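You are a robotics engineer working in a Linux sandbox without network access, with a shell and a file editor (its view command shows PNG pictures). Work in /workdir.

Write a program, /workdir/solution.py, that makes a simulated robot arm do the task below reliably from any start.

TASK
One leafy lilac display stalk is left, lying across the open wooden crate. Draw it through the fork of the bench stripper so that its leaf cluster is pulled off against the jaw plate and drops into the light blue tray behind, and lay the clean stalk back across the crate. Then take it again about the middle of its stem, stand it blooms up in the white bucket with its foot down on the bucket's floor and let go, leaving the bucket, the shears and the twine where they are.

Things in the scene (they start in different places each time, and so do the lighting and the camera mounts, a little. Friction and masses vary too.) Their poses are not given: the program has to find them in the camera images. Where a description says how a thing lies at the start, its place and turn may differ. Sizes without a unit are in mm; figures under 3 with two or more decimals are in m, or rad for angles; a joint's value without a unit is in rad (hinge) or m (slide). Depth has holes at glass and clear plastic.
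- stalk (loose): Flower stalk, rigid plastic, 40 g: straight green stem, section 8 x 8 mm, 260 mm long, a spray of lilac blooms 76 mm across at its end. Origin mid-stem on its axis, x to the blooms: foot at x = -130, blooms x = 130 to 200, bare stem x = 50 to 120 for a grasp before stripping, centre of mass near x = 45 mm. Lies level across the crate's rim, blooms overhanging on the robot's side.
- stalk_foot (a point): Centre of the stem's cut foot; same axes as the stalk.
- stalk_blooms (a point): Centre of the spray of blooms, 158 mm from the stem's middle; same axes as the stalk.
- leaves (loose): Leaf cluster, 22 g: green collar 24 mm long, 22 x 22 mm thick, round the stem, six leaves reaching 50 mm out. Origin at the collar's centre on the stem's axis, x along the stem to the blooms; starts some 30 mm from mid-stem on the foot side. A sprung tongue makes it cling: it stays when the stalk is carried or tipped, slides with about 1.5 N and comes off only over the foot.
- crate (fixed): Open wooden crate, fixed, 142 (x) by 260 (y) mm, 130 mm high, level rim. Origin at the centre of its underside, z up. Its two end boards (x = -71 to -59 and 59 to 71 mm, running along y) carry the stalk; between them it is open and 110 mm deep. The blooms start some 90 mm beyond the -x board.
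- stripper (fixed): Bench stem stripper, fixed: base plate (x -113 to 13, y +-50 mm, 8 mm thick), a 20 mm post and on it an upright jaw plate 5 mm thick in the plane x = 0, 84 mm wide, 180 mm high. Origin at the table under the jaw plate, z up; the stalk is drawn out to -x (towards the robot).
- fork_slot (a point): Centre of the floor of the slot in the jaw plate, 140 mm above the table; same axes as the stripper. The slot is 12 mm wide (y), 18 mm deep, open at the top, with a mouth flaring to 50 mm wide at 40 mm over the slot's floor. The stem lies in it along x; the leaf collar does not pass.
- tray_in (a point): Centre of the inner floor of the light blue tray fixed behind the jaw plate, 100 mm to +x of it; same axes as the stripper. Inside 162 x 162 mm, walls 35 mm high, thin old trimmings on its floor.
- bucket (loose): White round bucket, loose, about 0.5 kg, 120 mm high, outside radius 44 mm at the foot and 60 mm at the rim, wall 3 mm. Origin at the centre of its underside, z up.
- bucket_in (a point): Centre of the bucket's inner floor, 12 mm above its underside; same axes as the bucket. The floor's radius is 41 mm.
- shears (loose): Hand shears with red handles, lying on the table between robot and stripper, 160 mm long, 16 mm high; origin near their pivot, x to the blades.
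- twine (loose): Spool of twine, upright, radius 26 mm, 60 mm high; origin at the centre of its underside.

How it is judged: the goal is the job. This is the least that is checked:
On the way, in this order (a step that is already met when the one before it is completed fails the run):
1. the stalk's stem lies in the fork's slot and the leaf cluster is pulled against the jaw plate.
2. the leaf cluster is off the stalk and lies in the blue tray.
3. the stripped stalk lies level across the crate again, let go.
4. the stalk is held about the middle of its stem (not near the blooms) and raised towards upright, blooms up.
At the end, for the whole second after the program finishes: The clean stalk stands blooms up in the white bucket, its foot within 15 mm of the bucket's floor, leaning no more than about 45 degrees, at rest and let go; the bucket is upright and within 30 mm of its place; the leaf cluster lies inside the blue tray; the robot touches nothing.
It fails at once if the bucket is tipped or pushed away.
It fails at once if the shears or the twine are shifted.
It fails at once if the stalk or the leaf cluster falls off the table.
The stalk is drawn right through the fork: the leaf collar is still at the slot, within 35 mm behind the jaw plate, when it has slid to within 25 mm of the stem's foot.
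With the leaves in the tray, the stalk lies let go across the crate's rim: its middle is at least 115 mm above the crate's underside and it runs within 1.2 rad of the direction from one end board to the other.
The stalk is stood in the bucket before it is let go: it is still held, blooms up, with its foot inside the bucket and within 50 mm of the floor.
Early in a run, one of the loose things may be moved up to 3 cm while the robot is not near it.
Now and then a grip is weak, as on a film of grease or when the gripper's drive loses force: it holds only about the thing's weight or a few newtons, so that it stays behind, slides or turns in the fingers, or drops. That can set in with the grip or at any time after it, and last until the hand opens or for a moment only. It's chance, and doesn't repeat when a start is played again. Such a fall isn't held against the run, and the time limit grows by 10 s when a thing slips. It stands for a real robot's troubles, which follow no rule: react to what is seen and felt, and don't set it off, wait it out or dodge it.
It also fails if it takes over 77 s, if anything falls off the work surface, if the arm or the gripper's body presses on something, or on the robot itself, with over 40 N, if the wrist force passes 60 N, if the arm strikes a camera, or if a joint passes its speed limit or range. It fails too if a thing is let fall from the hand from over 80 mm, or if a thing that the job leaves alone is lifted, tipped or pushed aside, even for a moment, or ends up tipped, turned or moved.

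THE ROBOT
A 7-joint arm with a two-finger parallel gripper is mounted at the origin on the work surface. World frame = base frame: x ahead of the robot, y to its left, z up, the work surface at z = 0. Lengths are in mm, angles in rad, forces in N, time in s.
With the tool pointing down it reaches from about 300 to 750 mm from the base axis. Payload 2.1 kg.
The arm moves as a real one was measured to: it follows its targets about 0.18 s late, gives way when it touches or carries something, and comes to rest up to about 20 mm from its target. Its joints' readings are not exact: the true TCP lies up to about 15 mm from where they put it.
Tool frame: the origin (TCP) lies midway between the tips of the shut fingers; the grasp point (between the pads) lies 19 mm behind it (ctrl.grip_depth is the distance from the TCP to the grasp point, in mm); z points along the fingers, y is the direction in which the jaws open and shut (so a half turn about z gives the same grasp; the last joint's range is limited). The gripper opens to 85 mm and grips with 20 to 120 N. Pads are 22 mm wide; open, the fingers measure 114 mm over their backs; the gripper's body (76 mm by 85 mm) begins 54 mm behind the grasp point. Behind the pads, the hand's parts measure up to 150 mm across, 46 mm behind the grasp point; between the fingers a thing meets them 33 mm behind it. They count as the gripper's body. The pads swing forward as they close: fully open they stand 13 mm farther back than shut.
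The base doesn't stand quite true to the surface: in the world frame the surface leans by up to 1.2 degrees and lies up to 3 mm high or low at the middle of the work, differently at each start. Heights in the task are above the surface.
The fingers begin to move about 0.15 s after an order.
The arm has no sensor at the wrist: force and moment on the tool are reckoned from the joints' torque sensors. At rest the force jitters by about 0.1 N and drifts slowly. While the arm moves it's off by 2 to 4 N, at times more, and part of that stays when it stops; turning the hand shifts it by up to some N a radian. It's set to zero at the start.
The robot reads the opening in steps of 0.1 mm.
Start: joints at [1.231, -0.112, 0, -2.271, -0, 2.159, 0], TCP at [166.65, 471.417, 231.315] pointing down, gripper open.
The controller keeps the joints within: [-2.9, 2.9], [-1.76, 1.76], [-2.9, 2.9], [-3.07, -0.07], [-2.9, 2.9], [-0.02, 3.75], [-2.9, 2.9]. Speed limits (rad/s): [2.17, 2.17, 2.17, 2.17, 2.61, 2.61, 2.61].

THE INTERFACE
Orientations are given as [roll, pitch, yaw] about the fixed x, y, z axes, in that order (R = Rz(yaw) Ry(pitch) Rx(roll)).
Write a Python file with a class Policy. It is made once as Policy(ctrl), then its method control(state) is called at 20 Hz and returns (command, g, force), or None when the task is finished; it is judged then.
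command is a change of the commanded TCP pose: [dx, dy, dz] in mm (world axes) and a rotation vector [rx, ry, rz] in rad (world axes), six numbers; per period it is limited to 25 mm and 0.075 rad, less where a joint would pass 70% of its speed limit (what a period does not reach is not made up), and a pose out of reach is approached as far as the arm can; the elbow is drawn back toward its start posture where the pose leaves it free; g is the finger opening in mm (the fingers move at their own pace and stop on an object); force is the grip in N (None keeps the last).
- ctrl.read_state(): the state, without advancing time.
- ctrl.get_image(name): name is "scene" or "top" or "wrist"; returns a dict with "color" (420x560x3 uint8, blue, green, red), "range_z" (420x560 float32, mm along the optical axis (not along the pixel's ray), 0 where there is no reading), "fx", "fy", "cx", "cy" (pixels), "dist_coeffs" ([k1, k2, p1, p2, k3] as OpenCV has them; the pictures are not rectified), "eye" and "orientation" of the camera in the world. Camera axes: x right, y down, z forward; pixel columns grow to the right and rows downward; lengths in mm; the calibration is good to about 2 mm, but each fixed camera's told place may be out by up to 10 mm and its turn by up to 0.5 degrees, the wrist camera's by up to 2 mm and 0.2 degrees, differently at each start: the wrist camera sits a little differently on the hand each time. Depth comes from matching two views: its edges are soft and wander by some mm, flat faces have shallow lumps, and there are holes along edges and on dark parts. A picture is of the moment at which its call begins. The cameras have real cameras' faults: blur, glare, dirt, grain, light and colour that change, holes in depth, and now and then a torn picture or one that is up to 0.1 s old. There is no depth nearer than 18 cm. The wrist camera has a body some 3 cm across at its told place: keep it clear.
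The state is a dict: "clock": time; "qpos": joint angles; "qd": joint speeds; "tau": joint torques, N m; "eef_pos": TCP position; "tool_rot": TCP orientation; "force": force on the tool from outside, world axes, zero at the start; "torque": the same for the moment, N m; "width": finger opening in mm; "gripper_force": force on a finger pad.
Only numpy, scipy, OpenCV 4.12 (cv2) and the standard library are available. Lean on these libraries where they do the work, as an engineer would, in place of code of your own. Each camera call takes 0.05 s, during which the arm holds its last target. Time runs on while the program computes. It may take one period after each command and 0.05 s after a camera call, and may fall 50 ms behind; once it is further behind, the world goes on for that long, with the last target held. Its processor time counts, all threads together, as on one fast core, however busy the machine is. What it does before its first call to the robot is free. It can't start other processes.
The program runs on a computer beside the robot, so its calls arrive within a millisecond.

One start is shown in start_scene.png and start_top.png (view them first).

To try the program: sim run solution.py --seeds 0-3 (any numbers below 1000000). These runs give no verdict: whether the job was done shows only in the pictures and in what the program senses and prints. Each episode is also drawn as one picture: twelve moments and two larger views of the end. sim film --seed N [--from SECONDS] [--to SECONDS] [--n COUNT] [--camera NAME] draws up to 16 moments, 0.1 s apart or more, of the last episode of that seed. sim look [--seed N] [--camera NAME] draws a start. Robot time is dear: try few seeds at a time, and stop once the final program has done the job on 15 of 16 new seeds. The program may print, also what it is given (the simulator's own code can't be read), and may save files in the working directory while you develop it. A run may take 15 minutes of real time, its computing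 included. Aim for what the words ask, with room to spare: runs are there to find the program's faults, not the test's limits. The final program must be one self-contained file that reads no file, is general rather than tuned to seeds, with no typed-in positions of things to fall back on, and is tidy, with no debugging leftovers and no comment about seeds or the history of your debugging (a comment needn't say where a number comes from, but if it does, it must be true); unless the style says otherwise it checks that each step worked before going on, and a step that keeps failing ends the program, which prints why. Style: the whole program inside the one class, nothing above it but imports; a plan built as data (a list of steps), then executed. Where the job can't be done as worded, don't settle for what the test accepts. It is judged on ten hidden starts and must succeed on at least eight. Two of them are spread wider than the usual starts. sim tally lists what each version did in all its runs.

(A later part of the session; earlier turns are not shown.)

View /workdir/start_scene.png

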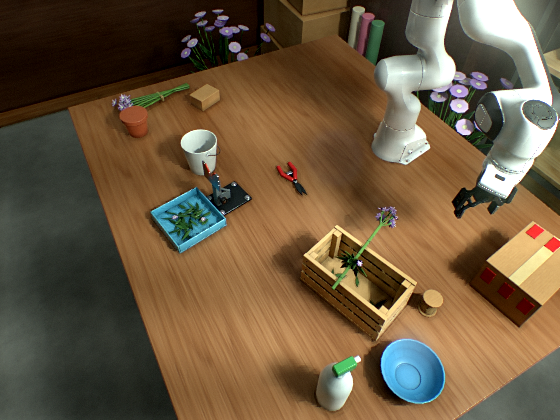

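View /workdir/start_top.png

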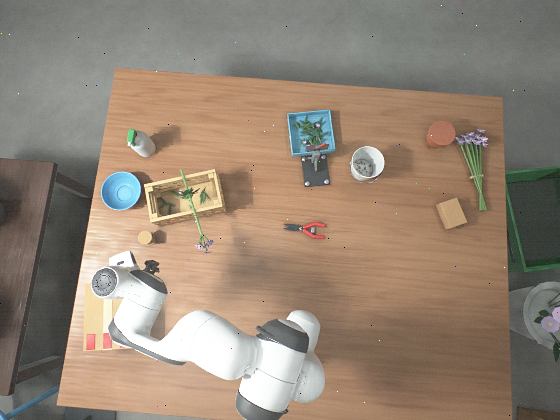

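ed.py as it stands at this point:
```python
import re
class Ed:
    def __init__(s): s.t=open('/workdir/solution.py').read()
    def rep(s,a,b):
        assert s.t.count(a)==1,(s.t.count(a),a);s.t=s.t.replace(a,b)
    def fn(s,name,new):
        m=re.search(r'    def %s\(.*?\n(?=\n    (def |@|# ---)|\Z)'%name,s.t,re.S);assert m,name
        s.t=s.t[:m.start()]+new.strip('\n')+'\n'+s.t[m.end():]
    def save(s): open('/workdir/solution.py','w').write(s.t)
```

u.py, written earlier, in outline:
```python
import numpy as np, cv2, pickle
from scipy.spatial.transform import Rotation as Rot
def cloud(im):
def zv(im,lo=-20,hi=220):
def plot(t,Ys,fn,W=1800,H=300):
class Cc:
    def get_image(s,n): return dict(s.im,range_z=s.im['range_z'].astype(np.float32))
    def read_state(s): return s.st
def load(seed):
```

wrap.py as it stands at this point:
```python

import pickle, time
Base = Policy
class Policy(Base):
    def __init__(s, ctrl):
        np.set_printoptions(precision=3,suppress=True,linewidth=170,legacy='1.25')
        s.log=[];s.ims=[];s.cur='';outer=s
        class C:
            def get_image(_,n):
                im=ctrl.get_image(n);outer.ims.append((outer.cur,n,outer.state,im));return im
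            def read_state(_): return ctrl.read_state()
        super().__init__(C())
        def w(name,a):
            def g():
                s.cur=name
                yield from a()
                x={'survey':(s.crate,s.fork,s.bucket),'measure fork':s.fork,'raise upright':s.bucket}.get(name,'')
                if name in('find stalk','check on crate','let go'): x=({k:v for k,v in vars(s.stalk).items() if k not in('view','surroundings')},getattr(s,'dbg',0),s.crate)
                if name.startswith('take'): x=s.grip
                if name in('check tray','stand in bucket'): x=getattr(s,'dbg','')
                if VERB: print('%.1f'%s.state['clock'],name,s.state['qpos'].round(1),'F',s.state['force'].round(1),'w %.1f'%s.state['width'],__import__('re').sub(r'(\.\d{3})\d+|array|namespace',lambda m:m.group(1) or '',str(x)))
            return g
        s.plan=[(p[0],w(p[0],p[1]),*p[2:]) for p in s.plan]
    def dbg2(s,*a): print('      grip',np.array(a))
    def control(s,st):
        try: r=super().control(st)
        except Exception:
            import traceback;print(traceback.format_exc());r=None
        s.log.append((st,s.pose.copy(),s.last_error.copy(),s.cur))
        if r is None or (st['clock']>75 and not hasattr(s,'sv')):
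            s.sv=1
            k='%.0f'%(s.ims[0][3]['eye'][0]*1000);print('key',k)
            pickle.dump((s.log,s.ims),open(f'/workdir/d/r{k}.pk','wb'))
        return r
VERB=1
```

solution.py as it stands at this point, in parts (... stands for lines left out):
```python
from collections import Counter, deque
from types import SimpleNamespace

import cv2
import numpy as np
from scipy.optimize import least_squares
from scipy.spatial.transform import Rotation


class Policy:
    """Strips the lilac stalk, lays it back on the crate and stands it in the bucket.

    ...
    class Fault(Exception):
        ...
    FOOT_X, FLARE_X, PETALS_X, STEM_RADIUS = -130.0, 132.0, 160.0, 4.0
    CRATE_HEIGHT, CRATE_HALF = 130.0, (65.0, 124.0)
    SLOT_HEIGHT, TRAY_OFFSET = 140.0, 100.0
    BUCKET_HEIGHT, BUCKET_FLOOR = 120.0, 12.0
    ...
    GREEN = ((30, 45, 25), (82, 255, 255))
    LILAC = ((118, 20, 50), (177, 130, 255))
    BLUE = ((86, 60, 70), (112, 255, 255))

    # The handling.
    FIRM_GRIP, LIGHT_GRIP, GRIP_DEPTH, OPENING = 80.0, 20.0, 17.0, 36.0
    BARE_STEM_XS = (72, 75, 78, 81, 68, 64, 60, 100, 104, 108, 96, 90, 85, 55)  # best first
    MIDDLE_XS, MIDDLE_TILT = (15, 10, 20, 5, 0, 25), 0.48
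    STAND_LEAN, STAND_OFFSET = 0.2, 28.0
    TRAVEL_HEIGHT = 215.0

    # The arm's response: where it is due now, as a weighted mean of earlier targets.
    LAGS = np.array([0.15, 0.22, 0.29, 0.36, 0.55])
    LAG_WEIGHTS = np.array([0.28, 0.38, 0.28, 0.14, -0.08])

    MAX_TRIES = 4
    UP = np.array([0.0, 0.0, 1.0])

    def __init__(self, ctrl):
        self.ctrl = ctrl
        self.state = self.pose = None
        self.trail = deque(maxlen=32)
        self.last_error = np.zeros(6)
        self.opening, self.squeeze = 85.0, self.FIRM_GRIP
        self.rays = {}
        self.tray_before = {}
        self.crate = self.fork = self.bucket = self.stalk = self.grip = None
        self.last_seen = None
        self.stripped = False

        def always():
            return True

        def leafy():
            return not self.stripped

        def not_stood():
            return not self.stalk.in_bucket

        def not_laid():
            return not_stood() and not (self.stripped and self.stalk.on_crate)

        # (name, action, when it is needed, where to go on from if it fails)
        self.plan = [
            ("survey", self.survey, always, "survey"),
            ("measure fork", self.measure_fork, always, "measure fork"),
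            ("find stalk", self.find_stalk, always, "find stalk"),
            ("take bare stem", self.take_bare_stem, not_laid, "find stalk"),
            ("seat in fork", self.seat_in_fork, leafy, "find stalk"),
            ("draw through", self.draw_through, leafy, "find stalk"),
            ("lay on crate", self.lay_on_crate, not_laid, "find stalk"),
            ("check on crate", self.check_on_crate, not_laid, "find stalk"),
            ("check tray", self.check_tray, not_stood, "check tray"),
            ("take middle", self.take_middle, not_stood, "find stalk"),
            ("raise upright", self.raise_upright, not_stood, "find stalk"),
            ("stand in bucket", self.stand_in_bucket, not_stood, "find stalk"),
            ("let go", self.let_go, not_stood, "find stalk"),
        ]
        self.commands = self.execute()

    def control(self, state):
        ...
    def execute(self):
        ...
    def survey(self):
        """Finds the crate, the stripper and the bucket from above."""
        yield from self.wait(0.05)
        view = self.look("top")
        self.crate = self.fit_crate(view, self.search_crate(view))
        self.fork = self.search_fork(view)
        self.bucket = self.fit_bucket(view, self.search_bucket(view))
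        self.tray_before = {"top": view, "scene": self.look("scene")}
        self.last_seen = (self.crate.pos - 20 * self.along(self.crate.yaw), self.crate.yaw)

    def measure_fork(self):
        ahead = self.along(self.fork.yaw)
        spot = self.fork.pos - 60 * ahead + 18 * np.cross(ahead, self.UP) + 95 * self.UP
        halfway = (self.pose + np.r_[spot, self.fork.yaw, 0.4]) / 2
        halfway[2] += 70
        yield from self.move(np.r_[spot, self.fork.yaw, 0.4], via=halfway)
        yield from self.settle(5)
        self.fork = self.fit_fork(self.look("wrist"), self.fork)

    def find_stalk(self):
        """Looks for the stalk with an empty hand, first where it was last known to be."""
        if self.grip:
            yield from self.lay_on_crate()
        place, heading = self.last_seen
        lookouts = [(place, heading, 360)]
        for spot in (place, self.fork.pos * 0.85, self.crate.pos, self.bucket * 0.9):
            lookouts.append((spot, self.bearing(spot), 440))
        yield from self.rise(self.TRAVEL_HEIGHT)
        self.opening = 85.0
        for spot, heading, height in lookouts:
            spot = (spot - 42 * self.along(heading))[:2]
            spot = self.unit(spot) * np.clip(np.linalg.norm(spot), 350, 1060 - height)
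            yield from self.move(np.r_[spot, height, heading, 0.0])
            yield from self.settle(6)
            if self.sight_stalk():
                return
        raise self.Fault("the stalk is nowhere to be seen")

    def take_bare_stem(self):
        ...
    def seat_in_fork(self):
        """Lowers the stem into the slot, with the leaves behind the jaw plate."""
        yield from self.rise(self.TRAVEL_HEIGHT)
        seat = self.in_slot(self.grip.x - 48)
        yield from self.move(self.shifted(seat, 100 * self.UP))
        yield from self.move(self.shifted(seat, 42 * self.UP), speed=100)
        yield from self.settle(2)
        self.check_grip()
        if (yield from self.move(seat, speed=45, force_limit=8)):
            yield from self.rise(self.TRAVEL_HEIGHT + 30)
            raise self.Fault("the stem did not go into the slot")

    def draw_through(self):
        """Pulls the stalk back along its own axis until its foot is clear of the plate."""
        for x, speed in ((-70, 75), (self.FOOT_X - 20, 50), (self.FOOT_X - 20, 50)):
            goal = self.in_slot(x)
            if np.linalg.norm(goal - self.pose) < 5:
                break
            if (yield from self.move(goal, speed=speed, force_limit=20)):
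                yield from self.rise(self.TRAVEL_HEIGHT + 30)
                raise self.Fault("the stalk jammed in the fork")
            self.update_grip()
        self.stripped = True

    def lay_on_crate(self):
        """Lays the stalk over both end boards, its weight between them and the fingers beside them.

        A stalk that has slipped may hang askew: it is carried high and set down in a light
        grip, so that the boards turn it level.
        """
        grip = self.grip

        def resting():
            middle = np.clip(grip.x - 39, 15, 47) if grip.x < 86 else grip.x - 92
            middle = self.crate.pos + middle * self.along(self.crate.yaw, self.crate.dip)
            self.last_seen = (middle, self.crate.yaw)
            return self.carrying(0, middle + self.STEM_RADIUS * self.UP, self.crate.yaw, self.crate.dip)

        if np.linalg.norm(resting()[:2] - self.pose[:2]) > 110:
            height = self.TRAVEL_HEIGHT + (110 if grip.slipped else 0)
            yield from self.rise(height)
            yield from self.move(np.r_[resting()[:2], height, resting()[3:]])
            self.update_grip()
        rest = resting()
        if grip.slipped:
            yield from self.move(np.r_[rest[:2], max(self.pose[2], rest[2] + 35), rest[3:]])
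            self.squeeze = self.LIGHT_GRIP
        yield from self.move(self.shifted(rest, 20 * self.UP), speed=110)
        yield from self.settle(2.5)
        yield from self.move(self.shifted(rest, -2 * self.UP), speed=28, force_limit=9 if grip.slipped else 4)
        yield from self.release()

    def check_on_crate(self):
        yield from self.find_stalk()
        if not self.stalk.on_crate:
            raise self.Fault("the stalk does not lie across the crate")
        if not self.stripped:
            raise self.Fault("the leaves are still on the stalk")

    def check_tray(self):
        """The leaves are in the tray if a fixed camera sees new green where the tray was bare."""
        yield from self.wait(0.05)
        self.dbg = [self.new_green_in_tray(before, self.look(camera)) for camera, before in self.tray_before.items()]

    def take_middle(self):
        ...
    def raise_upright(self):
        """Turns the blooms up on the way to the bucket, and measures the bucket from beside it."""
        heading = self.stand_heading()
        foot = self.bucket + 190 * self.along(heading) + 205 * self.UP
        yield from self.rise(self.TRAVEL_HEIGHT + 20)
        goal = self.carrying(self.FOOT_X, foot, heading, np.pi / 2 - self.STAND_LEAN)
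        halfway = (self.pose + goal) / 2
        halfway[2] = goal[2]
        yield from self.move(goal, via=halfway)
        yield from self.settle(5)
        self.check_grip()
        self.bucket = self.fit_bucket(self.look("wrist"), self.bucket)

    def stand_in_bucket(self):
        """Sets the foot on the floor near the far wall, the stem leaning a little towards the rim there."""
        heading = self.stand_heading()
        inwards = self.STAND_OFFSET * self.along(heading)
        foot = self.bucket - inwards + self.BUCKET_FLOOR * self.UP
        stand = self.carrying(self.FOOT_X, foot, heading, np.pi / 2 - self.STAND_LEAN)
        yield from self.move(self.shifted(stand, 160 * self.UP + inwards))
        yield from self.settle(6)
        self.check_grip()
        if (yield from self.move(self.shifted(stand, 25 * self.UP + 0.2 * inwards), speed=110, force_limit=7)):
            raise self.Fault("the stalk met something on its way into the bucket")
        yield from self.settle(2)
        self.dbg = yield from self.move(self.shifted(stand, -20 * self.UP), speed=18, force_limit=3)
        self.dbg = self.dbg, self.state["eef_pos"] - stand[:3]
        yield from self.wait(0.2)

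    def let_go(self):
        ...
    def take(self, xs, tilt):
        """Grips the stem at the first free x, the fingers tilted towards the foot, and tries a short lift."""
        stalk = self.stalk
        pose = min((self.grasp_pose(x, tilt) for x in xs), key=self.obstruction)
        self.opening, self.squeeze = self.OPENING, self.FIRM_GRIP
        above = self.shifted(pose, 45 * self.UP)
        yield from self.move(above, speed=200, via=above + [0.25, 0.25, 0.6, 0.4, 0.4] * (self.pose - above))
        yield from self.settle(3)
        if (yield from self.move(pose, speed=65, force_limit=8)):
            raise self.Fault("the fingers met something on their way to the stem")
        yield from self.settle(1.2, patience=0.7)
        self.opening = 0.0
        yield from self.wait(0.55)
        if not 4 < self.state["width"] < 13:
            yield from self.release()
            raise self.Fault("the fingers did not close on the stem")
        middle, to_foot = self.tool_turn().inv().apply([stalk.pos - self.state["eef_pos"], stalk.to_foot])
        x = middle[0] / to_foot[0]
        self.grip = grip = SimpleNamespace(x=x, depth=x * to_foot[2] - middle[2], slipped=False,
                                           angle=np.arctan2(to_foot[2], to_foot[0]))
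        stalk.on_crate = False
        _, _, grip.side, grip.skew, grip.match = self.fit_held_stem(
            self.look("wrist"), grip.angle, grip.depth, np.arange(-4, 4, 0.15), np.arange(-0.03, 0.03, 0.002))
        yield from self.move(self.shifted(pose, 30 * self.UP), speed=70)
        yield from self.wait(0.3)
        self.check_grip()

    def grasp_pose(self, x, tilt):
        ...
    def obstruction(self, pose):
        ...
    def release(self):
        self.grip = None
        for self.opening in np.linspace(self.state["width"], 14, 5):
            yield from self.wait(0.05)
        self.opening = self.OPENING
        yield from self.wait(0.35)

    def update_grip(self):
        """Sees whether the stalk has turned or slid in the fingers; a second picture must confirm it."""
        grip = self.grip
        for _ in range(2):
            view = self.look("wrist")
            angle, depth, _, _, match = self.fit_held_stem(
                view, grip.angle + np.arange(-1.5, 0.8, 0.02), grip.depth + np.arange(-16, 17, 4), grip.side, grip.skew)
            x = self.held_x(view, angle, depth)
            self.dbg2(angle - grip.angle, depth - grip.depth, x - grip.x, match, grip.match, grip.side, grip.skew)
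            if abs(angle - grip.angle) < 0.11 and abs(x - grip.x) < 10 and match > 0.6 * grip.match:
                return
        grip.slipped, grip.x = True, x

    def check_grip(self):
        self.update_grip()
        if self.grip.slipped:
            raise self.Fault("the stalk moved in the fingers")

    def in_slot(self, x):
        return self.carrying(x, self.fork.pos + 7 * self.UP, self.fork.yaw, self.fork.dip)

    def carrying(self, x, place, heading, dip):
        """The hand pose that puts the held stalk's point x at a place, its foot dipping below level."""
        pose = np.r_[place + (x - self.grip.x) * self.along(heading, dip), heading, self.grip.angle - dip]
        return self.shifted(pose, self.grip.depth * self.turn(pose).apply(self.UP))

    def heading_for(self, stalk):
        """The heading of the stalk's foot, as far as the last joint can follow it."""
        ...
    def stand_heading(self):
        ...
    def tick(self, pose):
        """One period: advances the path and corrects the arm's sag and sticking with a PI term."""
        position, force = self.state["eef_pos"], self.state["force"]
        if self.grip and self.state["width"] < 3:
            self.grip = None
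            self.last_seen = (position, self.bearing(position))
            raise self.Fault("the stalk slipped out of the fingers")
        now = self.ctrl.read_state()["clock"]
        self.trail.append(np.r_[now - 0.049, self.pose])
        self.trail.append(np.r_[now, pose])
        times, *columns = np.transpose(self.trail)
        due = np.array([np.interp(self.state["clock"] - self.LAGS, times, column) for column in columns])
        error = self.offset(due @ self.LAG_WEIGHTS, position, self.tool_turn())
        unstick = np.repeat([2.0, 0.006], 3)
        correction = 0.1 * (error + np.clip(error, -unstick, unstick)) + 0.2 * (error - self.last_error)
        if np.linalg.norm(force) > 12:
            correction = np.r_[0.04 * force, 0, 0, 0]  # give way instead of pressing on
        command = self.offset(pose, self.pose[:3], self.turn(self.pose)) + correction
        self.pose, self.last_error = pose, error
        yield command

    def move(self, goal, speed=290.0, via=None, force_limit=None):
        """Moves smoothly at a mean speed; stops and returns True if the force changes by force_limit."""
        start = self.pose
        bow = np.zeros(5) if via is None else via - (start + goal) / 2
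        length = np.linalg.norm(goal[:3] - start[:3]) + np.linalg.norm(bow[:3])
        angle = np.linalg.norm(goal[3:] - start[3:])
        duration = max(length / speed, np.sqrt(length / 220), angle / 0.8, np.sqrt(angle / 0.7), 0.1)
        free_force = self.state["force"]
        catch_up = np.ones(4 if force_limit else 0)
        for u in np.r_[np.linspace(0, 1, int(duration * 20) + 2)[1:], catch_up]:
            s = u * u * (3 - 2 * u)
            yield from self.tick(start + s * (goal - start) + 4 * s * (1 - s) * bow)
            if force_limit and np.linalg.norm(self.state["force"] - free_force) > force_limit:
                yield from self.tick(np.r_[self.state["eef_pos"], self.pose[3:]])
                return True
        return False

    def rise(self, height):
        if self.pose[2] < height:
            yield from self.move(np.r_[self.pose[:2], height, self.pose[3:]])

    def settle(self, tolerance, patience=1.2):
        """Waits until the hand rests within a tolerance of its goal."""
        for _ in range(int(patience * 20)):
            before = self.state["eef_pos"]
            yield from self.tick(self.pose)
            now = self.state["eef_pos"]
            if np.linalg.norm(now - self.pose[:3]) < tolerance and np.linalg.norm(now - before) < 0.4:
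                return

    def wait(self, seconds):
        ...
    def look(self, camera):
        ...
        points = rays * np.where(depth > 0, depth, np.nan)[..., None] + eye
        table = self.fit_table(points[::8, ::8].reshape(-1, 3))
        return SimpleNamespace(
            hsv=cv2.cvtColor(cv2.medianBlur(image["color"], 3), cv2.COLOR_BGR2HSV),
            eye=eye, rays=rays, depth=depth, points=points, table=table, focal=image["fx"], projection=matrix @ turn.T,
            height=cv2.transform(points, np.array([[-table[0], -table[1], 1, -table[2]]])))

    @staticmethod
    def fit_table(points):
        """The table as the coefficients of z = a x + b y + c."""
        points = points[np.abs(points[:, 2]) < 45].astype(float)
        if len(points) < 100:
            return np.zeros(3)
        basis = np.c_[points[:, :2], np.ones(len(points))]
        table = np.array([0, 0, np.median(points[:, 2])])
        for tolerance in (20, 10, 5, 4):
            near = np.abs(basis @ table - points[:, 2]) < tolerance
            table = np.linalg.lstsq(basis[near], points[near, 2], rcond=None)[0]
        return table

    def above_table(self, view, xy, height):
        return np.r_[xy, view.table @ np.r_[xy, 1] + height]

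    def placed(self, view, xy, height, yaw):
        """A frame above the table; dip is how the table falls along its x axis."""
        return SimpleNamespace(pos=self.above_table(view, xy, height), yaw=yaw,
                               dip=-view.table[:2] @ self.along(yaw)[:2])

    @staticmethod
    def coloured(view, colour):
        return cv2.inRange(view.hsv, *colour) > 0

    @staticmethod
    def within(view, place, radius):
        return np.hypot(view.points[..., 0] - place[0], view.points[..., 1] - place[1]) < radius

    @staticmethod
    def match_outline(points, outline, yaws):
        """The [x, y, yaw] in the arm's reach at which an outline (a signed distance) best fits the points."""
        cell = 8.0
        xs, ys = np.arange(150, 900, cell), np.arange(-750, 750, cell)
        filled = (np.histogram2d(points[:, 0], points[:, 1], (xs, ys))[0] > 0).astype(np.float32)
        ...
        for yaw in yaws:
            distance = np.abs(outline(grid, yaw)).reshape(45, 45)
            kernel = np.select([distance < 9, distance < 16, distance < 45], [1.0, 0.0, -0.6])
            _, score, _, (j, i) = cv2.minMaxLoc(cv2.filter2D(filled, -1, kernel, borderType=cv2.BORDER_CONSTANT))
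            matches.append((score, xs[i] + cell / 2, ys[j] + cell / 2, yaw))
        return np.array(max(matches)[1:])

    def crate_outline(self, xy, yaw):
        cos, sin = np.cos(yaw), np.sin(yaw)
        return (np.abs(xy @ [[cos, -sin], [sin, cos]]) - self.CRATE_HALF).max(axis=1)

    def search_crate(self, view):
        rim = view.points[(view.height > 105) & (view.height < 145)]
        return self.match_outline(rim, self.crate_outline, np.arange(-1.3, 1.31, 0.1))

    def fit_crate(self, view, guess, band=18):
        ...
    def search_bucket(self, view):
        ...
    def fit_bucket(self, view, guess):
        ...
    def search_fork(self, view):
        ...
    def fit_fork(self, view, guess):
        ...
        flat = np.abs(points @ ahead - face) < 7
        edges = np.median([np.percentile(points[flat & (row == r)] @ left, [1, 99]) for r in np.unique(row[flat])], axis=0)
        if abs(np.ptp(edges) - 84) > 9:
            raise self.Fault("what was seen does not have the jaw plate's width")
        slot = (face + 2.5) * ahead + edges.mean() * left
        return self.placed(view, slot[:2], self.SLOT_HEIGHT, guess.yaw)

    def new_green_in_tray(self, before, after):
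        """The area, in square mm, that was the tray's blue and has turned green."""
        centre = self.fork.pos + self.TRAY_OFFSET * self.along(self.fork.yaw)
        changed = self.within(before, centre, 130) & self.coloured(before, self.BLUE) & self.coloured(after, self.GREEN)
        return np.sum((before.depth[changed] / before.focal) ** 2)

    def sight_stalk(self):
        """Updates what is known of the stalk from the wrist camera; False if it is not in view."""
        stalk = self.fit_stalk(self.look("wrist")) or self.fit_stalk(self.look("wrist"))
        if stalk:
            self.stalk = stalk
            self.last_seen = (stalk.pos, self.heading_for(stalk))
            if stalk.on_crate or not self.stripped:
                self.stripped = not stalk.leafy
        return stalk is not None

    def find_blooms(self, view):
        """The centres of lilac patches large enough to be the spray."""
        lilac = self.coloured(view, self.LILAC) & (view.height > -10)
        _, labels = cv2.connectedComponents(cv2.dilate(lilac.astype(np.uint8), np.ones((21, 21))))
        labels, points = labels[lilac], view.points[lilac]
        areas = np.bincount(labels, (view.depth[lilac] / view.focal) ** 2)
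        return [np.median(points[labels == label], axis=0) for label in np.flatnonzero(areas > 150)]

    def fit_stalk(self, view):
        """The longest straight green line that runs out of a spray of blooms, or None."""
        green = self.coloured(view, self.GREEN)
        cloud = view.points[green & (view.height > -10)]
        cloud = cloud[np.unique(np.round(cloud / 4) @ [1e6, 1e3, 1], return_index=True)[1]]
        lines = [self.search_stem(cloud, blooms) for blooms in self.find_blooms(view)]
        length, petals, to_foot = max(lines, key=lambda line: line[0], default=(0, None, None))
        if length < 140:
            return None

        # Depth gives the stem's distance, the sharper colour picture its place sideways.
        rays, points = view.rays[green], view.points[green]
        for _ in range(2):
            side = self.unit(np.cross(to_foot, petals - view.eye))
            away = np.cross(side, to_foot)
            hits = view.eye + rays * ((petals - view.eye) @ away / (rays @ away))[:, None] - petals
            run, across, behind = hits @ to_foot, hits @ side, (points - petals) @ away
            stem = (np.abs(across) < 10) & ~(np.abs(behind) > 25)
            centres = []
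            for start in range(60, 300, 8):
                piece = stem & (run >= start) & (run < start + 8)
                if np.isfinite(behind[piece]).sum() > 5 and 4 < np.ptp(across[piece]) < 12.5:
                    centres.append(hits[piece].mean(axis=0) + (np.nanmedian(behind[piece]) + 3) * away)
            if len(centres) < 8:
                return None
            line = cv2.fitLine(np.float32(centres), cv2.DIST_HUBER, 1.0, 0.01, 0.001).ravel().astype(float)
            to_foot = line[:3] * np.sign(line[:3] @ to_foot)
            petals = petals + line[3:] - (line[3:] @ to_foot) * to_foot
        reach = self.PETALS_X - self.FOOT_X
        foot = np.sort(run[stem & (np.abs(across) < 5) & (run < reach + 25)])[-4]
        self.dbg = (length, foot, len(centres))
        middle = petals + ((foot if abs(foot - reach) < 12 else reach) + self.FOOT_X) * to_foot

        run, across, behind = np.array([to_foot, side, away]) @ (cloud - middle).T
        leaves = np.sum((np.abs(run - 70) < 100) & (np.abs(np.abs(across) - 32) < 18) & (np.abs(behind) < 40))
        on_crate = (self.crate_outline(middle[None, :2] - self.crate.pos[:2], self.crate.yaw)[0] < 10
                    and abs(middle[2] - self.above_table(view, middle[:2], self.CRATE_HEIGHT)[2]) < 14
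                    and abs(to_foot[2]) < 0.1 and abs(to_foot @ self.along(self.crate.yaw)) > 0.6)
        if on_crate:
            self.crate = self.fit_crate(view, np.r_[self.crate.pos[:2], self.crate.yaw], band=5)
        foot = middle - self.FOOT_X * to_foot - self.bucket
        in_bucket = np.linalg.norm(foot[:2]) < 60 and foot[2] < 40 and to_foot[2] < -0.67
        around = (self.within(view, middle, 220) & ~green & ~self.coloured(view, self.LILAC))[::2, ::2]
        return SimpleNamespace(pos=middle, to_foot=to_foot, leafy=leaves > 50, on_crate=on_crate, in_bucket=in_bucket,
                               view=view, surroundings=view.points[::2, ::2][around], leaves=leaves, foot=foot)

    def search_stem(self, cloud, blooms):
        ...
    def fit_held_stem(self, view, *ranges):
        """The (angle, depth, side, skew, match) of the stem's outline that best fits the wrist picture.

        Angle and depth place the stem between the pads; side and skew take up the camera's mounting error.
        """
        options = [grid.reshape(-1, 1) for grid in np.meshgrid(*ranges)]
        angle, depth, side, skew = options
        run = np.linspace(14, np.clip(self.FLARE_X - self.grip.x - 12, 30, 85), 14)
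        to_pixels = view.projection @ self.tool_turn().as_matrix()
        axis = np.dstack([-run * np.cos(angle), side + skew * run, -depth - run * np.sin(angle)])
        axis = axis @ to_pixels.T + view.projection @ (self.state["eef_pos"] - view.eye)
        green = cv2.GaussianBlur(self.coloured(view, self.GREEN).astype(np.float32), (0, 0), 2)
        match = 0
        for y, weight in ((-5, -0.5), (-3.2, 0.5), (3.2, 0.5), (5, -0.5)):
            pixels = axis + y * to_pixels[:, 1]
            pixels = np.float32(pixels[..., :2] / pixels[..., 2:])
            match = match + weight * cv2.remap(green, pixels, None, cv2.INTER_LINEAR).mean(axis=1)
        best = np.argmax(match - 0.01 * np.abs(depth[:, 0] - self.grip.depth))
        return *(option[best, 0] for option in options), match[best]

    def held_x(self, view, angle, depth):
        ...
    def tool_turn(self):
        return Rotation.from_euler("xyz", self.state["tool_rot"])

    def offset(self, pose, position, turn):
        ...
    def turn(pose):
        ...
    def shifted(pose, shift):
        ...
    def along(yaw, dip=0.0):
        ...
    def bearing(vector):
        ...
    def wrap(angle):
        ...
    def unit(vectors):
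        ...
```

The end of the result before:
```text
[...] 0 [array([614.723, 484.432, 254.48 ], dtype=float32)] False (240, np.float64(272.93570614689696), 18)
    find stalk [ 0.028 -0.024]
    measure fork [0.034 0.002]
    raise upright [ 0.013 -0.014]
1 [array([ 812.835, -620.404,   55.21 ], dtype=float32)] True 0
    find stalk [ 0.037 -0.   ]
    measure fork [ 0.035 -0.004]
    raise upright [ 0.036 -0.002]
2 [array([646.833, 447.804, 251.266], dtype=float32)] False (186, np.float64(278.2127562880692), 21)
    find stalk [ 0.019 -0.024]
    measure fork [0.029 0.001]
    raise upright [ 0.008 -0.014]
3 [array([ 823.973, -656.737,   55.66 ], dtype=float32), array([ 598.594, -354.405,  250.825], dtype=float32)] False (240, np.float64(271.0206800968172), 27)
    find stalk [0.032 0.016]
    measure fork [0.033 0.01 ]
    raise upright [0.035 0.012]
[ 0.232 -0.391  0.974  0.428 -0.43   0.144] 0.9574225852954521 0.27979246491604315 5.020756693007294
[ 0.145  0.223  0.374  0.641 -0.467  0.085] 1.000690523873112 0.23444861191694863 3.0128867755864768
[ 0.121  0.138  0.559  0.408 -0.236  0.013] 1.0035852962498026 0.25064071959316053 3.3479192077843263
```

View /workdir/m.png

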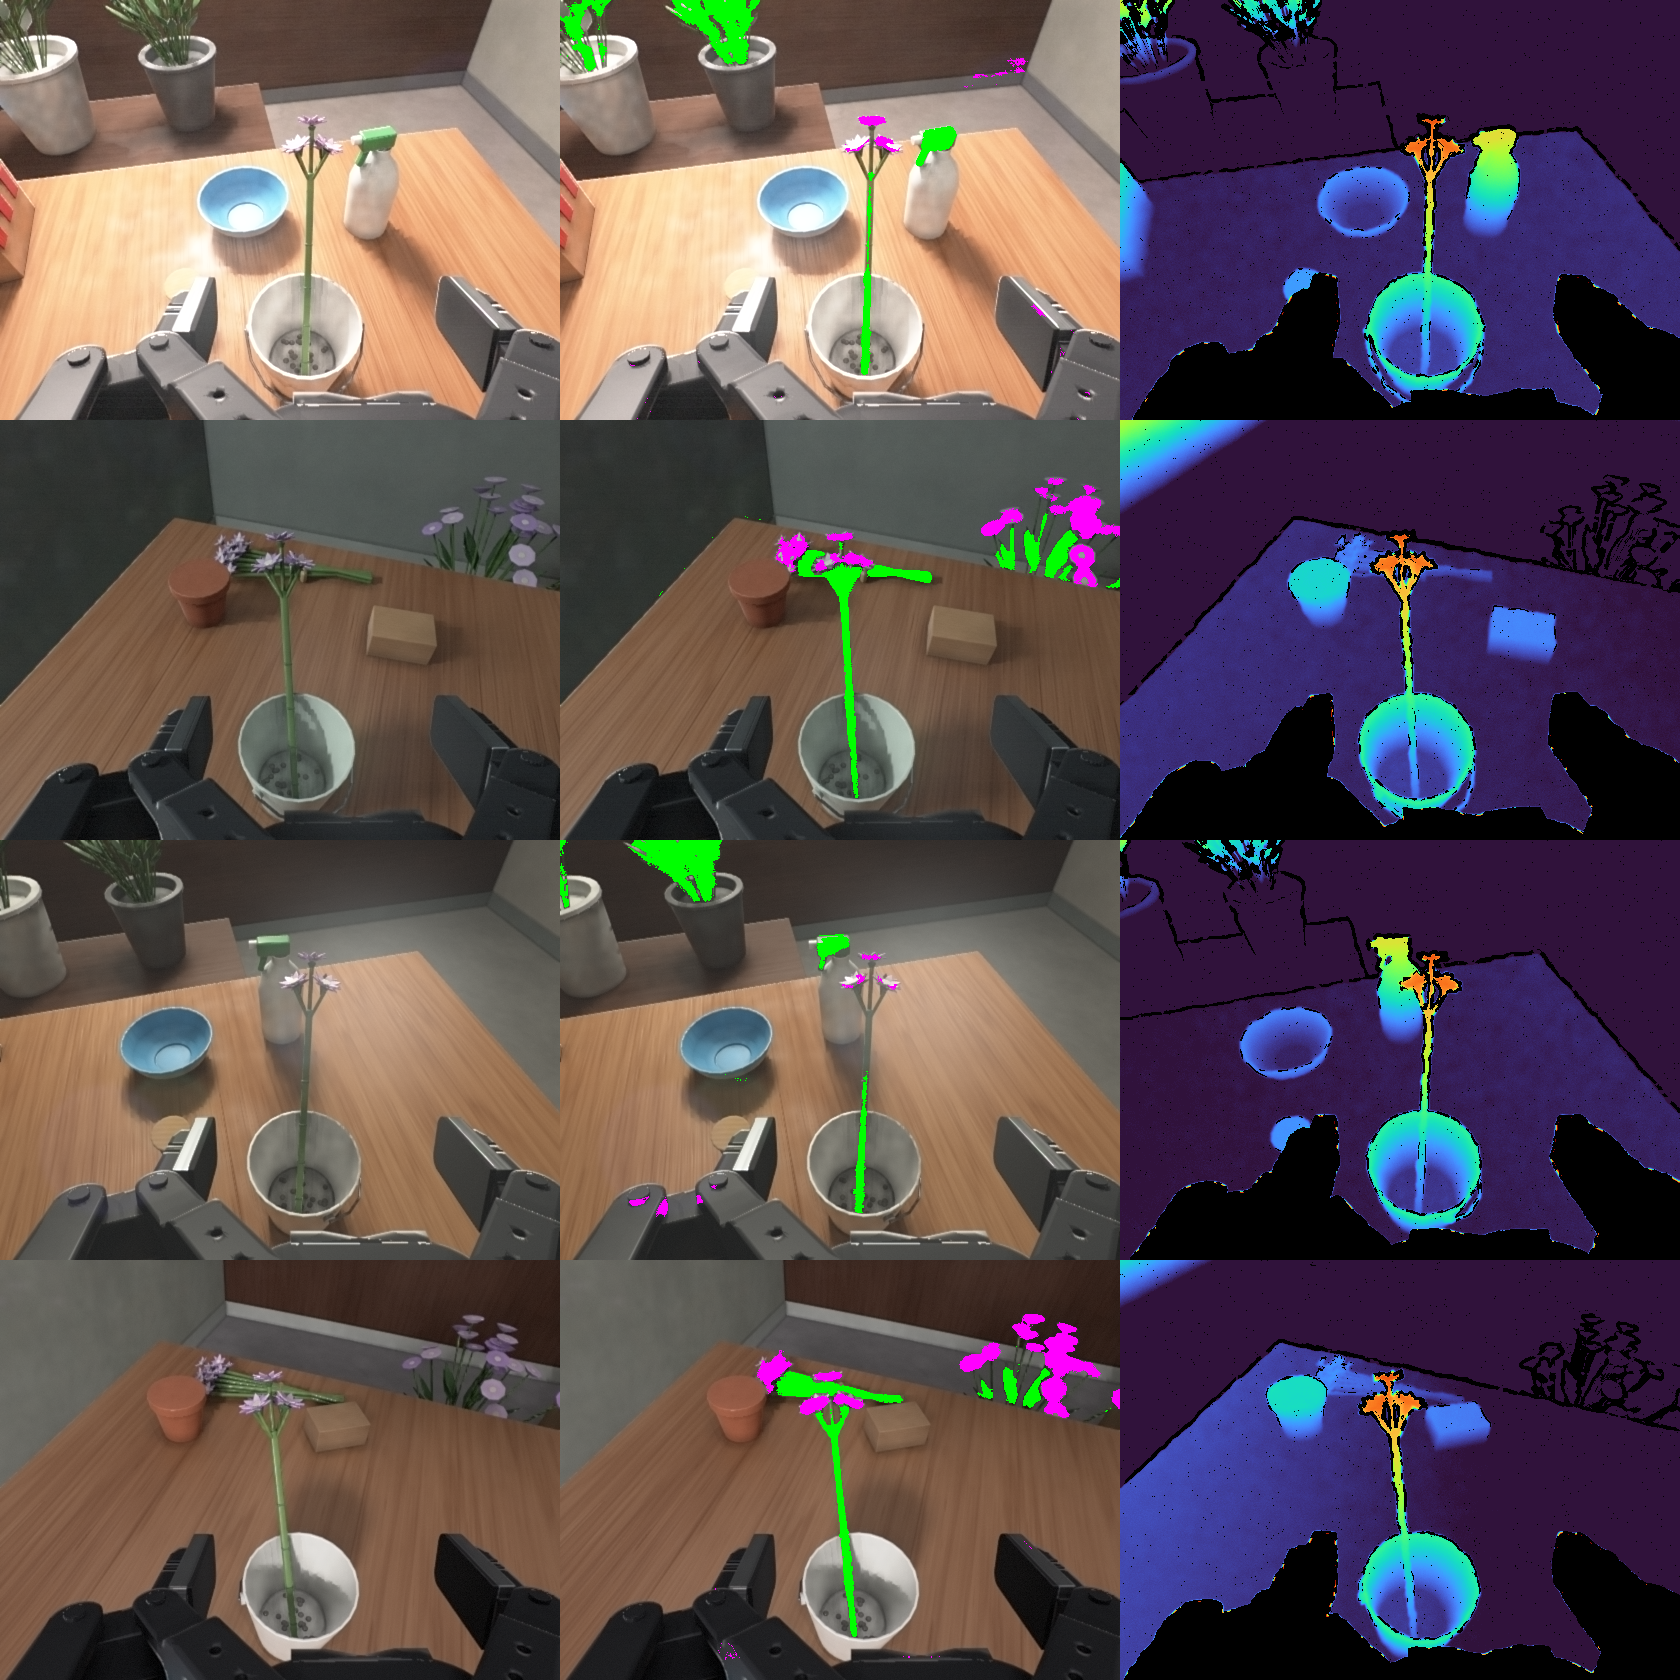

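```bash
cd /workdir; cat > e2.py <<'E'
from ed import *
e=Ed()
e.rep("[0.15, 0.22, 0.29, 0.36, 0.55]","[0.1, 0.2, 0.3, 0.4, 0.55]")
e.rep("[0.28, 0.38, 0.28, 0.14, -0.08]","[0.12, 0.3, 0.47, 0.28, -0.17]")
e.rep("STAND_LEAN, STAND_OFFSET = 0.2, 28.0","STAND_LEAN, STAND_OFFSET = 0.24, 20.0")
e.rep("(15, 10, 20, 5, 0, 25)","(18, 14, 22, 10, 26, 5)")
e.rep('''        self.rays = {}
''','''        self.rays = {}
        self.slope, self.droop = None, Rotation.identity()
''')
e.rep('''        view = self.look("top")
''','''        view = self.look("top")
        self.slope = view.table[:2]
''')
e.rep('''        yield from self.settle(5)
        self.fork = self.fit_fork(self.look("wrist"), self.fork)''','''        yield from self.settle()
        self.fork = self.fit_fork(self.look("wrist", level=True), self.fork)''')
e.rep('''            yield from self.settle(6)
            if self.sight''','''            yield from self.settle()
            if self.sight''')
e.rep('''        yield from self.settle(5)
        self.check_grip()
        self.bucket = self.fit_bucket(self.look("wrist"), self.bucket)''','''        yield from self.settle()
        self.check_grip()
        self.bucket = self.fit_bucket(self.look("wrist", level=True), self.bucket)''')
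e.rep('''        yield from self.settle(6)
        self.check_grip()
        if (yield from self.move(self.shifted(stand, 25 * self.UP + 0.2 * inwards), speed=110, force_limit=7)):''','''        yield from self.wait(0.25)
        self.check_grip()
        stand = self.carrying(self.FOOT_X, foot, heading, np.pi / 2 - self.STAND_LEAN)
        if (yield from self.move(self.shifted(stand, 24 * self.UP + 0.2 * inwards), speed=100, force_limit=8)):''')
e.rep('''        yield from self.settle(2)
        self.dbg = yield from self.move(self.shifted(stand, -20 * self.UP), speed=18, force_limit=3)''','''        yield from self.settle(3, patience=0.6)
        self.dbg = yield from self.move(self.shifted(stand, -20 * self.UP), speed=20, force_limit=4)''')
e.rep('''        yield from self.settle(6)
        self.last_seen''','''        yield from self.settle()
        self.last_seen''')
e.rep("Sets the foot on the floor near the far wall, the stem leaning a little towards the rim there.","Sets the foot on the floor with the stem close to the far rim, so that it cannot topple onto it.")
e.rep('''        yield from self.settle(2)
        self.check_grip()
        if (yield from self.move(seat, speed=45, force_limit=8)):''','''        yield from self.settle(2.5)
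        self.check_grip()
        if (yield from self.move(self.in_slot(self.grip.x - 48), speed=40, force_limit=12)):''')
e.rep('''            middle = np.clip(grip.x - 39, 15, 47) if grip.x < 86 else grip.x - 92
''','''            if not self.stripped:
                middle = np.clip(grip.x - 92, -35, -10)
            else:
                middle = max(grip.x - 39, 15) if grip.x < 86 else grip.x - 92
''')
e.rep("yield from self.settle(2.5)\n        yield from self.move(self.shifted(rest, -2","yield from self.settle(3, patience=0.8)\n        yield from self.move(self.shifted(rest, -2")
e.rep("yield from self.settle(3)\n","yield from self.settle(3.5, patience=0.9)\n")
e.rep("self.settle(1.2, patience=0.7)","self.settle(1.8, patience=0.7)")
e.rep("def settle(self, tolerance, patience=1.2):","def settle(self, tolerance=20.0, patience=1.2):")
e.rep("within a tolerance of its goal.","within a tolerance of its goal, twice that in height.")
e.rep("if np.linalg.norm(now - self.pose[:3]) < tolerance and","if np.linalg.norm((now - self.pose[:3]) / [1, 1, 2]) < tolerance and")
e.rep('np.linalg.norm(self.state["force"] - free_force) > force_limit','np.linalg.norm((self.state["force"] - free_force) / [2, 2, 1]) > force_limit')
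e.rep('''stops and returns True if the force changes by force_limit."""''','''stops and returns True at force_limit (twice that sideways)."""''')
e.rep('''        correction = 0.1 * (error + np.clip(error, -unstick, unstick)) + 0.2 * (error - self.last_error)
        if np.linalg.norm(force) > 12:
            correction = np.r_[0.04''','''        gain = np.interp(np.abs(self.state["qd"]).max(), [0.25, 0.7], [0.1, 0.03])
        correction = gain * (error + np.clip(error, -unstick, unstick)) + 0.2 * (error - self.last_error)
        if np.linalg.norm(force) > 22:
            correction = np.r_[0.03''')
e.fn('update_grip','''
    def update_grip(self):
        """Sees whether the stalk has moved in the fingers; a second picture must confirm it.

        A small turn is allowed for, and anything more marks the grip as slipped.
        """
        grip = self.grip
        for _ in range(2):
            view = self.look("wrist")
            angle, depth, _, _, match = self.fit_held_stem(
                view, np.arange(-1.1, 1.0, 0.02), grip.depth + np.arange(-16, 17, 4), grip.side, grip.skew)
            unmoved = self.fit_held_stem(view, grip.angle, grip.depth, grip.side, grip.skew)[-1]
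            self.dbg2(angle - grip.angle, depth - grip.depth, self.held_x(view, angle, depth) - grip.x, match, unmoved)
            if match < max(0.2, unmoved + 0.05):
                angle, depth = grip.angle, grip.depth
            x = self.held_x(view, angle, depth)
            if abs(angle - grip.angle) < 0.09 and abs(x - grip.x) < 12:
                return
        if abs(angle - grip.angle) < 0.24 and abs(x - grip.x) < 12 and not grip.slipped:
            grip.angle += 0.8 * (angle - grip.angle)
        else:
            grip.slipped, grip.x = True, x
''')
e.fn('look','''
    def look(self, camera, level=False):
        """A picture with each pixel's ray, world point and height above the table (NaN without depth).

        The hand droops from the turn that its joints report. With level, the droop is measured
        anew, from how the table in the wrist picture leans against its known slope.
        """
        self.state = self.ctrl.read_state()
        image = self.ctrl.get_image(camera)
        depth = image["range_z"]
        matrix = np.array([[image["fx"], 0, image["cx"]], [0, image["fy"], image["cy"]], [0, 0, 1]])
        if camera not in self.rays:
            pixels = np.dstack(np.indices(depth.shape, np.float32)[::-1]).reshape(-1, 1, 2)
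            flat = cv2.undistortPoints(pixels, matrix, np.asarray(image["dist_coeffs"]))
            self.rays[camera] = cv2.convertPointsToHomogeneous(flat).reshape(*depth.shape, 3)
        eye, turn = np.asarray(image["eye"]), Rotation.from_euler("xyz", image["orientation"])
        distance = np.where(depth > 0, depth, np.nan)[..., None]
        sample = (self.rays[camera][::8, ::8] * distance[::8, ::8]).reshape(-1, 3)
        if level:
            lean = np.clip(self.fit_table(turn.apply(sample) + eye)[:2] - self.slope, -0.07, 0.07)
            self.droop = Rotation.from_rotvec([-lean[1], lean[0], 0])
        if camera == "wrist":
            eye, turn = self.state["eef_pos"] + self.droop.apply(eye - self.state["eef_pos"]), self.droop * turn
        table = self.fit_table(turn.apply(sample) + eye)
        rays = cv2.transform(self.rays[camera], turn.as_matrix())
        points = rays * distance + np.float32(eye)
        colour = cv2.medianBlur(image["color"], 3)
        return SimpleNamespace(
            colour=colour, hsv=cv2.cvtColor(colour, cv2.COLOR_BGR2HSV), eye=eye, rays=rays, depth=depth,
            points=points, table=table, focal=image["fx"], projection=matrix @ turn.as_matrix().T,
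            height=cv2.transform(points, np.array([[-table[0], -table[1], 1, -table[2]]])))
''')
e.rep('return Rotation.from_euler("xyz", self.state["tool_rot"])','return self.droop * Rotation.from_euler("xyz", self.state["tool_rot"])')
e.rep('''self.fit_stalk(self.look("wrist")) or self.fit_stalk(self.look("wrist"))''','''self.fit_stalk(self.look("wrist", level=True)) or self.fit_stalk(self.look("wrist", level=True))''')
e.fn('find_blooms','''
    def find_blooms(self, view):
        """The centres of the largest lilac clusters within the arm's reach."""
        lilac = self.coloured(view, self.LILAC) & (view.height > 12) & self.within(view, (0, 0), 940)
        stride = lilac.sum() // 500 + 1
        points, areas = view.points[lilac][::stride], stride * (view.depth[lilac][::stride] / view.focal) ** 2
        if len(points) < 10:
            return []
        labels = fclusterdata(points, 30, criterion="distance")
        areas = np.bincount(labels, areas)
        return [np.median(points[labels == label], axis=0) for label in np.argsort(areas)[-3:] if areas[label] > 80]

    def plant_pixels(self, view):
        """What is green and, as glare can wash out the colour, what is thin and stands free."""
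        depth = np.where(view.depth > 0, view.depth, 3000).astype(np.uint16)
        filled = np.where(view.depth > 0, depth, cv2.erode(depth, np.ones((3, 3))))
        thin = (cv2.morphologyEx(filled, cv2.MORPH_BLACKHAT, np.ones((21, 21))) > 60) & (view.height > 70)
        xy, low = view.points[thin][:, :2], view.height[thin] < self.CRATE_HEIGHT + 12
        thin[thin] = ~(low & (np.abs(self.crate_outline(xy - self.crate.pos[:2], self.crate.yaw)) < 45)
                       | low & (np.linalg.norm(xy - self.bucket[:2], axis=1) < 100))
        return self.coloured(view, self.GREEN) | thin
''')
e.rep("from scipy.optimize","from scipy.cluster.hierarchy import fclusterdata\nfrom scipy.optimize")
e.rep('''        green = self.coloured(view, self.GREEN)
        cloud''','''        green = self.plant_pixels(view)
        cloud''')
e.rep("leaves > 50","leaves > 28")
e.rep("4 < np.ptp(across[piece]) < 12.5","4 < np.ptp(across[piece]) < 13.5")
e.rep('''        green = cv2.GaussianBlur(self.coloured(view, self.GREEN).astype(np.float32), (0, 0), 2)
''','''        blue, green, red = cv2.split(np.float32(view.colour))
        green = cv2.GaussianBlur(np.clip(7 * (2 * green - red - blue) / (red + green + blue + 15), -0.2, 1), (0, 0), 2)
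''')
e.fn('new_green_in_tray','''
    def new_green(self, before, after):
        """The areas, in square mm, that have turned green inside the tray and around it."""
        centre = self.fork.pos + self.TRAY_OFFSET * self.along(self.fork.yaw)
        changed = self.coloured(after, self.GREEN) & ~self.coloured(before, self.GREEN)
        changed = cv2.morphologyEx(changed.astype(np.uint8), cv2.MORPH_OPEN, np.ones((2, 2))) > 0
        changed &= self.within(after, centre, 260) & (after.height < 80)
        xy, areas = after.points[changed][:, :2], (after.depth[changed] / after.focal) ** 2
        inside = self.box_outline(xy - centre[:2], self.fork.yaw, (100, 100)) < 0
        off_crate = self.crate_outline(xy - self.crate.pos[:2], self.crate.yaw) > 30
        return areas[inside].sum(), areas[~inside & off_crate].sum()
''')
e.fn('crate_outline','''
    @staticmethod
    def box_outline(xy, yaw, half_size):
        cos, sin = np.cos(yaw), np.sin(yaw)
        return (np.abs(xy @ [[cos, -sin], [sin, cos]]) - half_size).max(axis=1)

    def crate_outline(self, xy, yaw):
        return self.box_outline(xy, yaw, self.CRATE_HALF)
''')
e.rep("self.new_green_in_tray(","self.new_green(")
e.save()
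t=open('wrap.py').read()
t=t.replace("outer.state,im))","outer.state,dict(im,range_z=im['range_z'].astype(np.float16))))").replace("(s.log,s.ims)","(s.log,s.ims[:50])").replace(">75 and",">76 and")
open('wrap.py','w').write(t)
E
python3 e2.py; cat > t7.py <<'E'
from u import *
import time
for s in range(4):
    p,log,ims,look=load(s);B={'top':look(ims[0]),'scene':look(ims[1])}
    D=pickle.load(open(f'd/s{s}.pk','rb'))
    for i in ims:
        if i[0]=='measure fork': p.ctrl.im=i[3];p.ctrl.st=i[2];p.fork=p.fit_fork(p.look('wrist',True),p.fork)
        if i[0]=='check tray': print('  tray',p.new_green(B[i[1]],look(i)),'null',p.new_green(B[i[1]],look((0,i[1],i[2],D[i[1]][2]))))
        if i[0] in('find stalk','check on crate','let go') and i[2]['width']>50 and (s!=1 or i[2]['clock']<49 or 53<i[2]['clock']<66):
            t=time.process_time();p.ctrl.im=i[3];p.ctrl.st=i[2];k=p.fit_stalk(p.look('wrist',True))
            print(s,i[0],k and (k.pos,k.to_foot,int(k.leaves),bool(k.on_crate),k.foot,np.array(p.dbg)),round(time.process_time()-t,3))
    if s==2: print([(round(l[0]['clock'],2),round(l[0]['width'],1),round(l[0]['gripper_force'])) for l in log if 10.8<l[0]['clock']<15.5][::2])
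from solution import Policy
for s in range(8):
  D=pickle.load(open(f'd/s{s}.pk','rb'));c=Cc();p=Policy(c);o=[]
  for c.im in D['top']:
    v=p.look('top');p.crate=p.fit_crate(v,p.search_crate(v));f=p.search_fork(v);o+=[*f.pos[:2],f.yaw]
  print(np.array(o))
E
python3 t7.py
```

```text
0 find stalk (array([ 580.144, -204.801,  142.07 ]), array([ 0.964, -0.264, -0.008]), 176, True, array([ 136.999, -594.139,  124.012]), array([246.   , 292.148,  24.   ])) 0.035
0 check on crate (array([ 628.754, -247.296,  141.84 ]), array([ 0.937, -0.348, -0.014]), 1, True, array([ 182.094, -647.529,  123.09 ]), array([264.   , 293.745,  30.   ])) 0.042
  tray (np.float32(1387.2024), np.float32(0.0)) null (np.float32(0.0), np.float32(0.0))
  tray (np.float32(1133.1282), np.float32(0.0)) null (np.float32(76.71806), np.float32(0.0))
0 let go (array([581.085, 394.975, 127.423]), array([-0.153, -0.62 , -0.77 ]), 0, False, array([ -7.324, -40.596,  10.395]), array([240.   , 271.673,  25.   ])) 0.026
0 let go (array([581.354, 396.759, 129.991]), array([-0.148, -0.62 , -0.771]), 0, False, array([ -6.416, -38.785,  12.817]), array([240.   , 274.565,  26.   ])) 0.024
1 find stalk (array([522.381, 292.88 , 141.503]), array([ 0.966,  0.259, -0.021]), 259, True, array([ 86.384, 583.1  , 142.664]), array([240.   , 291.574,  24.   ])) 0.033
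1 check on crate (array([593.718, 294.239, 140.631]), array([ 0.953,  0.302, -0.024]), 0, True, array([156.062, 590.105, 141.39 ]), array([258.  , 293.91,  30.  ])) 0.03
  tray (np.float32(965.8551), np.float32(0.0)) null (np.float32(0.0), np.float32(0.0))
  tray (np.float32(742.5346), np.float32(22.831133)) null (np.float32(0.0), np.float32(0.0))
1 let go (array([ 604.101, -315.325,  121.466]), array([-0.287,  0.609, -0.739]), 0, False, array([ 5.217, 20.512, 29.24 ]), array([240.   , 272.337,  27.   ])) 0.024
1 let go (array([ 604.707, -316.491,  123.102]), array([-0.286,  0.607, -0.742]), 0, False, array([ 5.958, 18.996, 30.537]), array([240.   , 274.382,  27.   ])) 0.026
1 let go (array([ 604.833, -316.671,  123.028]), array([-0.284,  0.609, -0.74 ]), 0, False, array([ 6.337, 19.157, 30.645]), array([234.   , 272.516,  26.   ])) 0.024
1 let go (array([ 604.595, -316.402,  122.951]), array([-0.282,  0.604, -0.745]), 0, False, array([ 6.336, 18.763, 29.935]), array([240.   , 273.657,  25.   ])) 0.024
1 find stalk None 0.011
1 find stalk None 0.012
1 find stalk None 0.012
1 find stalk None 0.012
1 find stalk None 0.013
1 find stalk None 0.012
1 find stalk None 0.015
1 find stalk None 0.015
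1 find stalk None 0.012
1 find stalk None 0.011
2 find stalk (array([ 536.986, -309.64 ,  134.583]), array([ 0.95 , -0.313,  0.002]), 253, True, array([  58.523, -670.222,  125.441]), array([240.  , 293.13,  24.  ])) 0.031
2 find stalk (array([ 597.372, -335.895,  139.962]), array([ 0.953, -0.299,  0.05 ]), 136, True, array([ 119.342, -694.604,  136.995]), array([246.   , 295.063,  24.   ])) 0.032
2 check on crate (array([ 597.989, -335.819,  134.577]), array([ 0.953, -0.303, -0.002]), 0, True, array([ 119.958, -695.067,  124.841]), array([258.   , 294.376,  30.   ])) 0.032
  tray (np.float32(1374.291), np.float32(0.0)) null (np.float32(0.0), np.float32(63.154915))
  tray (np.float32(978.16864), np.float32(0.0)) null (np.float32(0.0), np.float32(0.0))
2 let go (array([616.567, 366.775, 134.563]), array([-0.215, -0.597, -0.773]), 0, False, array([-13.263, -30.729,  24.634]), array([252.   , 278.057,  27.   ])) 0.025
2 let go (array([613.325, 358.053, 123.024]), array([-0.216, -0.599, -0.771]), 0, False, array([-16.699, -39.692,  13.337]), array([240.   , 274.485,  22.   ])) 0.024
2 let go (array([613.477, 358.579, 124.071]), array([-0.216, -0.602, -0.769]), 0, False, array([-16.522, -39.553,  14.678]), array([240.   , 275.295,  22.   ])) 0.024
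2 let go (array([613.851, 358.751, 124.395]), array([-0.217, -0.597, -0.773]), 0, False, array([-16.307, -38.674,  14.498]), array([246.   , 276.695,  23.   ])) 0.025
[(10.85, 6.1, 78), (11.0, 6.1, 78), (11.1, 6.1, 78), (11.2, 6.1, 78), (11.3, 6.1, 78), (11.4, 6.1, 78), (11.5, 6.1, 78), (11.6, 6.1, 78), (11.75, 6.1, 78), (11.85, 6.1, 78), (11.95, 6.1, 78), (12.05, 6.1, 78), (12.15, 6.1, 78), (12.25, 6.1, 78), (12.35, 6.1, 78), (12.45, 6.1, 78), (12.55, 6.1, 78), (12.65, 6.1, 78), (12.75, 6.4, 61), (12.85, 5.9, 78), (12.95, 5.9, 78), (13.05, 5.9, 78), (13.15, 5.9, 78), (13.25, 5.9, 78), (13.35, 5.9, 78), (13.45, 5.9, 78), (13.55, 5.9, 78), (13.65, 5.9, 78), (13.75, 5.9, 78), (13.85, 5.9, 78), (13.95, 5.9, 78), (14.05, 5.9, 78), (14.15, 5.9, 78), (14.25, 5.9, 78), (14.35, 5.9, 78), (14.45, 5.9, 78), (14.55, 5.9, 78), (14.65, 5.9, 78), (14.75, 5.9, 78), (14.85, 5.9, 78), (14.95, 5.9, 78), (15.05, 5.9, 78), (15.15, 5.9, 78), (15.25, 5.9, 78), (15.35, 5.9, 78)]
3 find stalk (array([449.937, 348.628, 141.004]), array([0.999, 0.028, 0.019]), 254, True, array([ 73.335, 602.477, 136.892]), array([240.   , 289.235,  24.   ])) 0.035
3 check on crate (array([516.628, 354.375, 142.639]), array([0.999, 0.041, 0.017]), 0, True, array([139.973, 609.908, 138.26 ]), array([258.   , 291.631,  29.   ])) 0.034
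  tray (np.float32(832.24146), np.float32(0.0)) null (np.float32(0.0), np.float32(0.0))
  tray (np.float32(523.3456), np.float32(0.0)) null (np.float32(0.0), np.float32(0.0))
3 let go (array([ 542.287, -275.555,  121.129]), array([-0.317,  0.557, -0.768]), 0, False, array([-5.459, 47.06 , 14.743]), array([234.   , 270.716,  27.   ])) 0.024
3 let go (array([ 542.666, -276.437,  122.459]), array([-0.318,  0.559, -0.766]), 0, False, array([-5.173, 46.489, 16.338]), array([240.   , 272.108,  27.   ])) 0.025
[673.118  97.301  -0.202 670.667  96.252  -0.19  669.184  95.558  -0.187]
[592.977  68.943   0.099 590.766  68.501   0.101 591.461  69.93    0.089]
[687.328  20.27   -0.058 693.562  19.815  -0.06  692.792  20.025  -0.058]
[601.789  49.22   -0.191 599.175  51.317  -0.206 599.112  49.301  -0.192]
[658.366  94.826   0.075 659.917  95.812   0.067 658.418  94.756   0.076]
[633.187  79.796   0.003 632.006  79.467   0.007 632.293  78.368   0.012]
[613.392 114.81    0.052 613.498 114.511   0.049 614.849 114.61    0.052]
[682.621 -58.452  -0.102 682.895 -57.704  -0.112 682.924 -58.254  -0.108]
```

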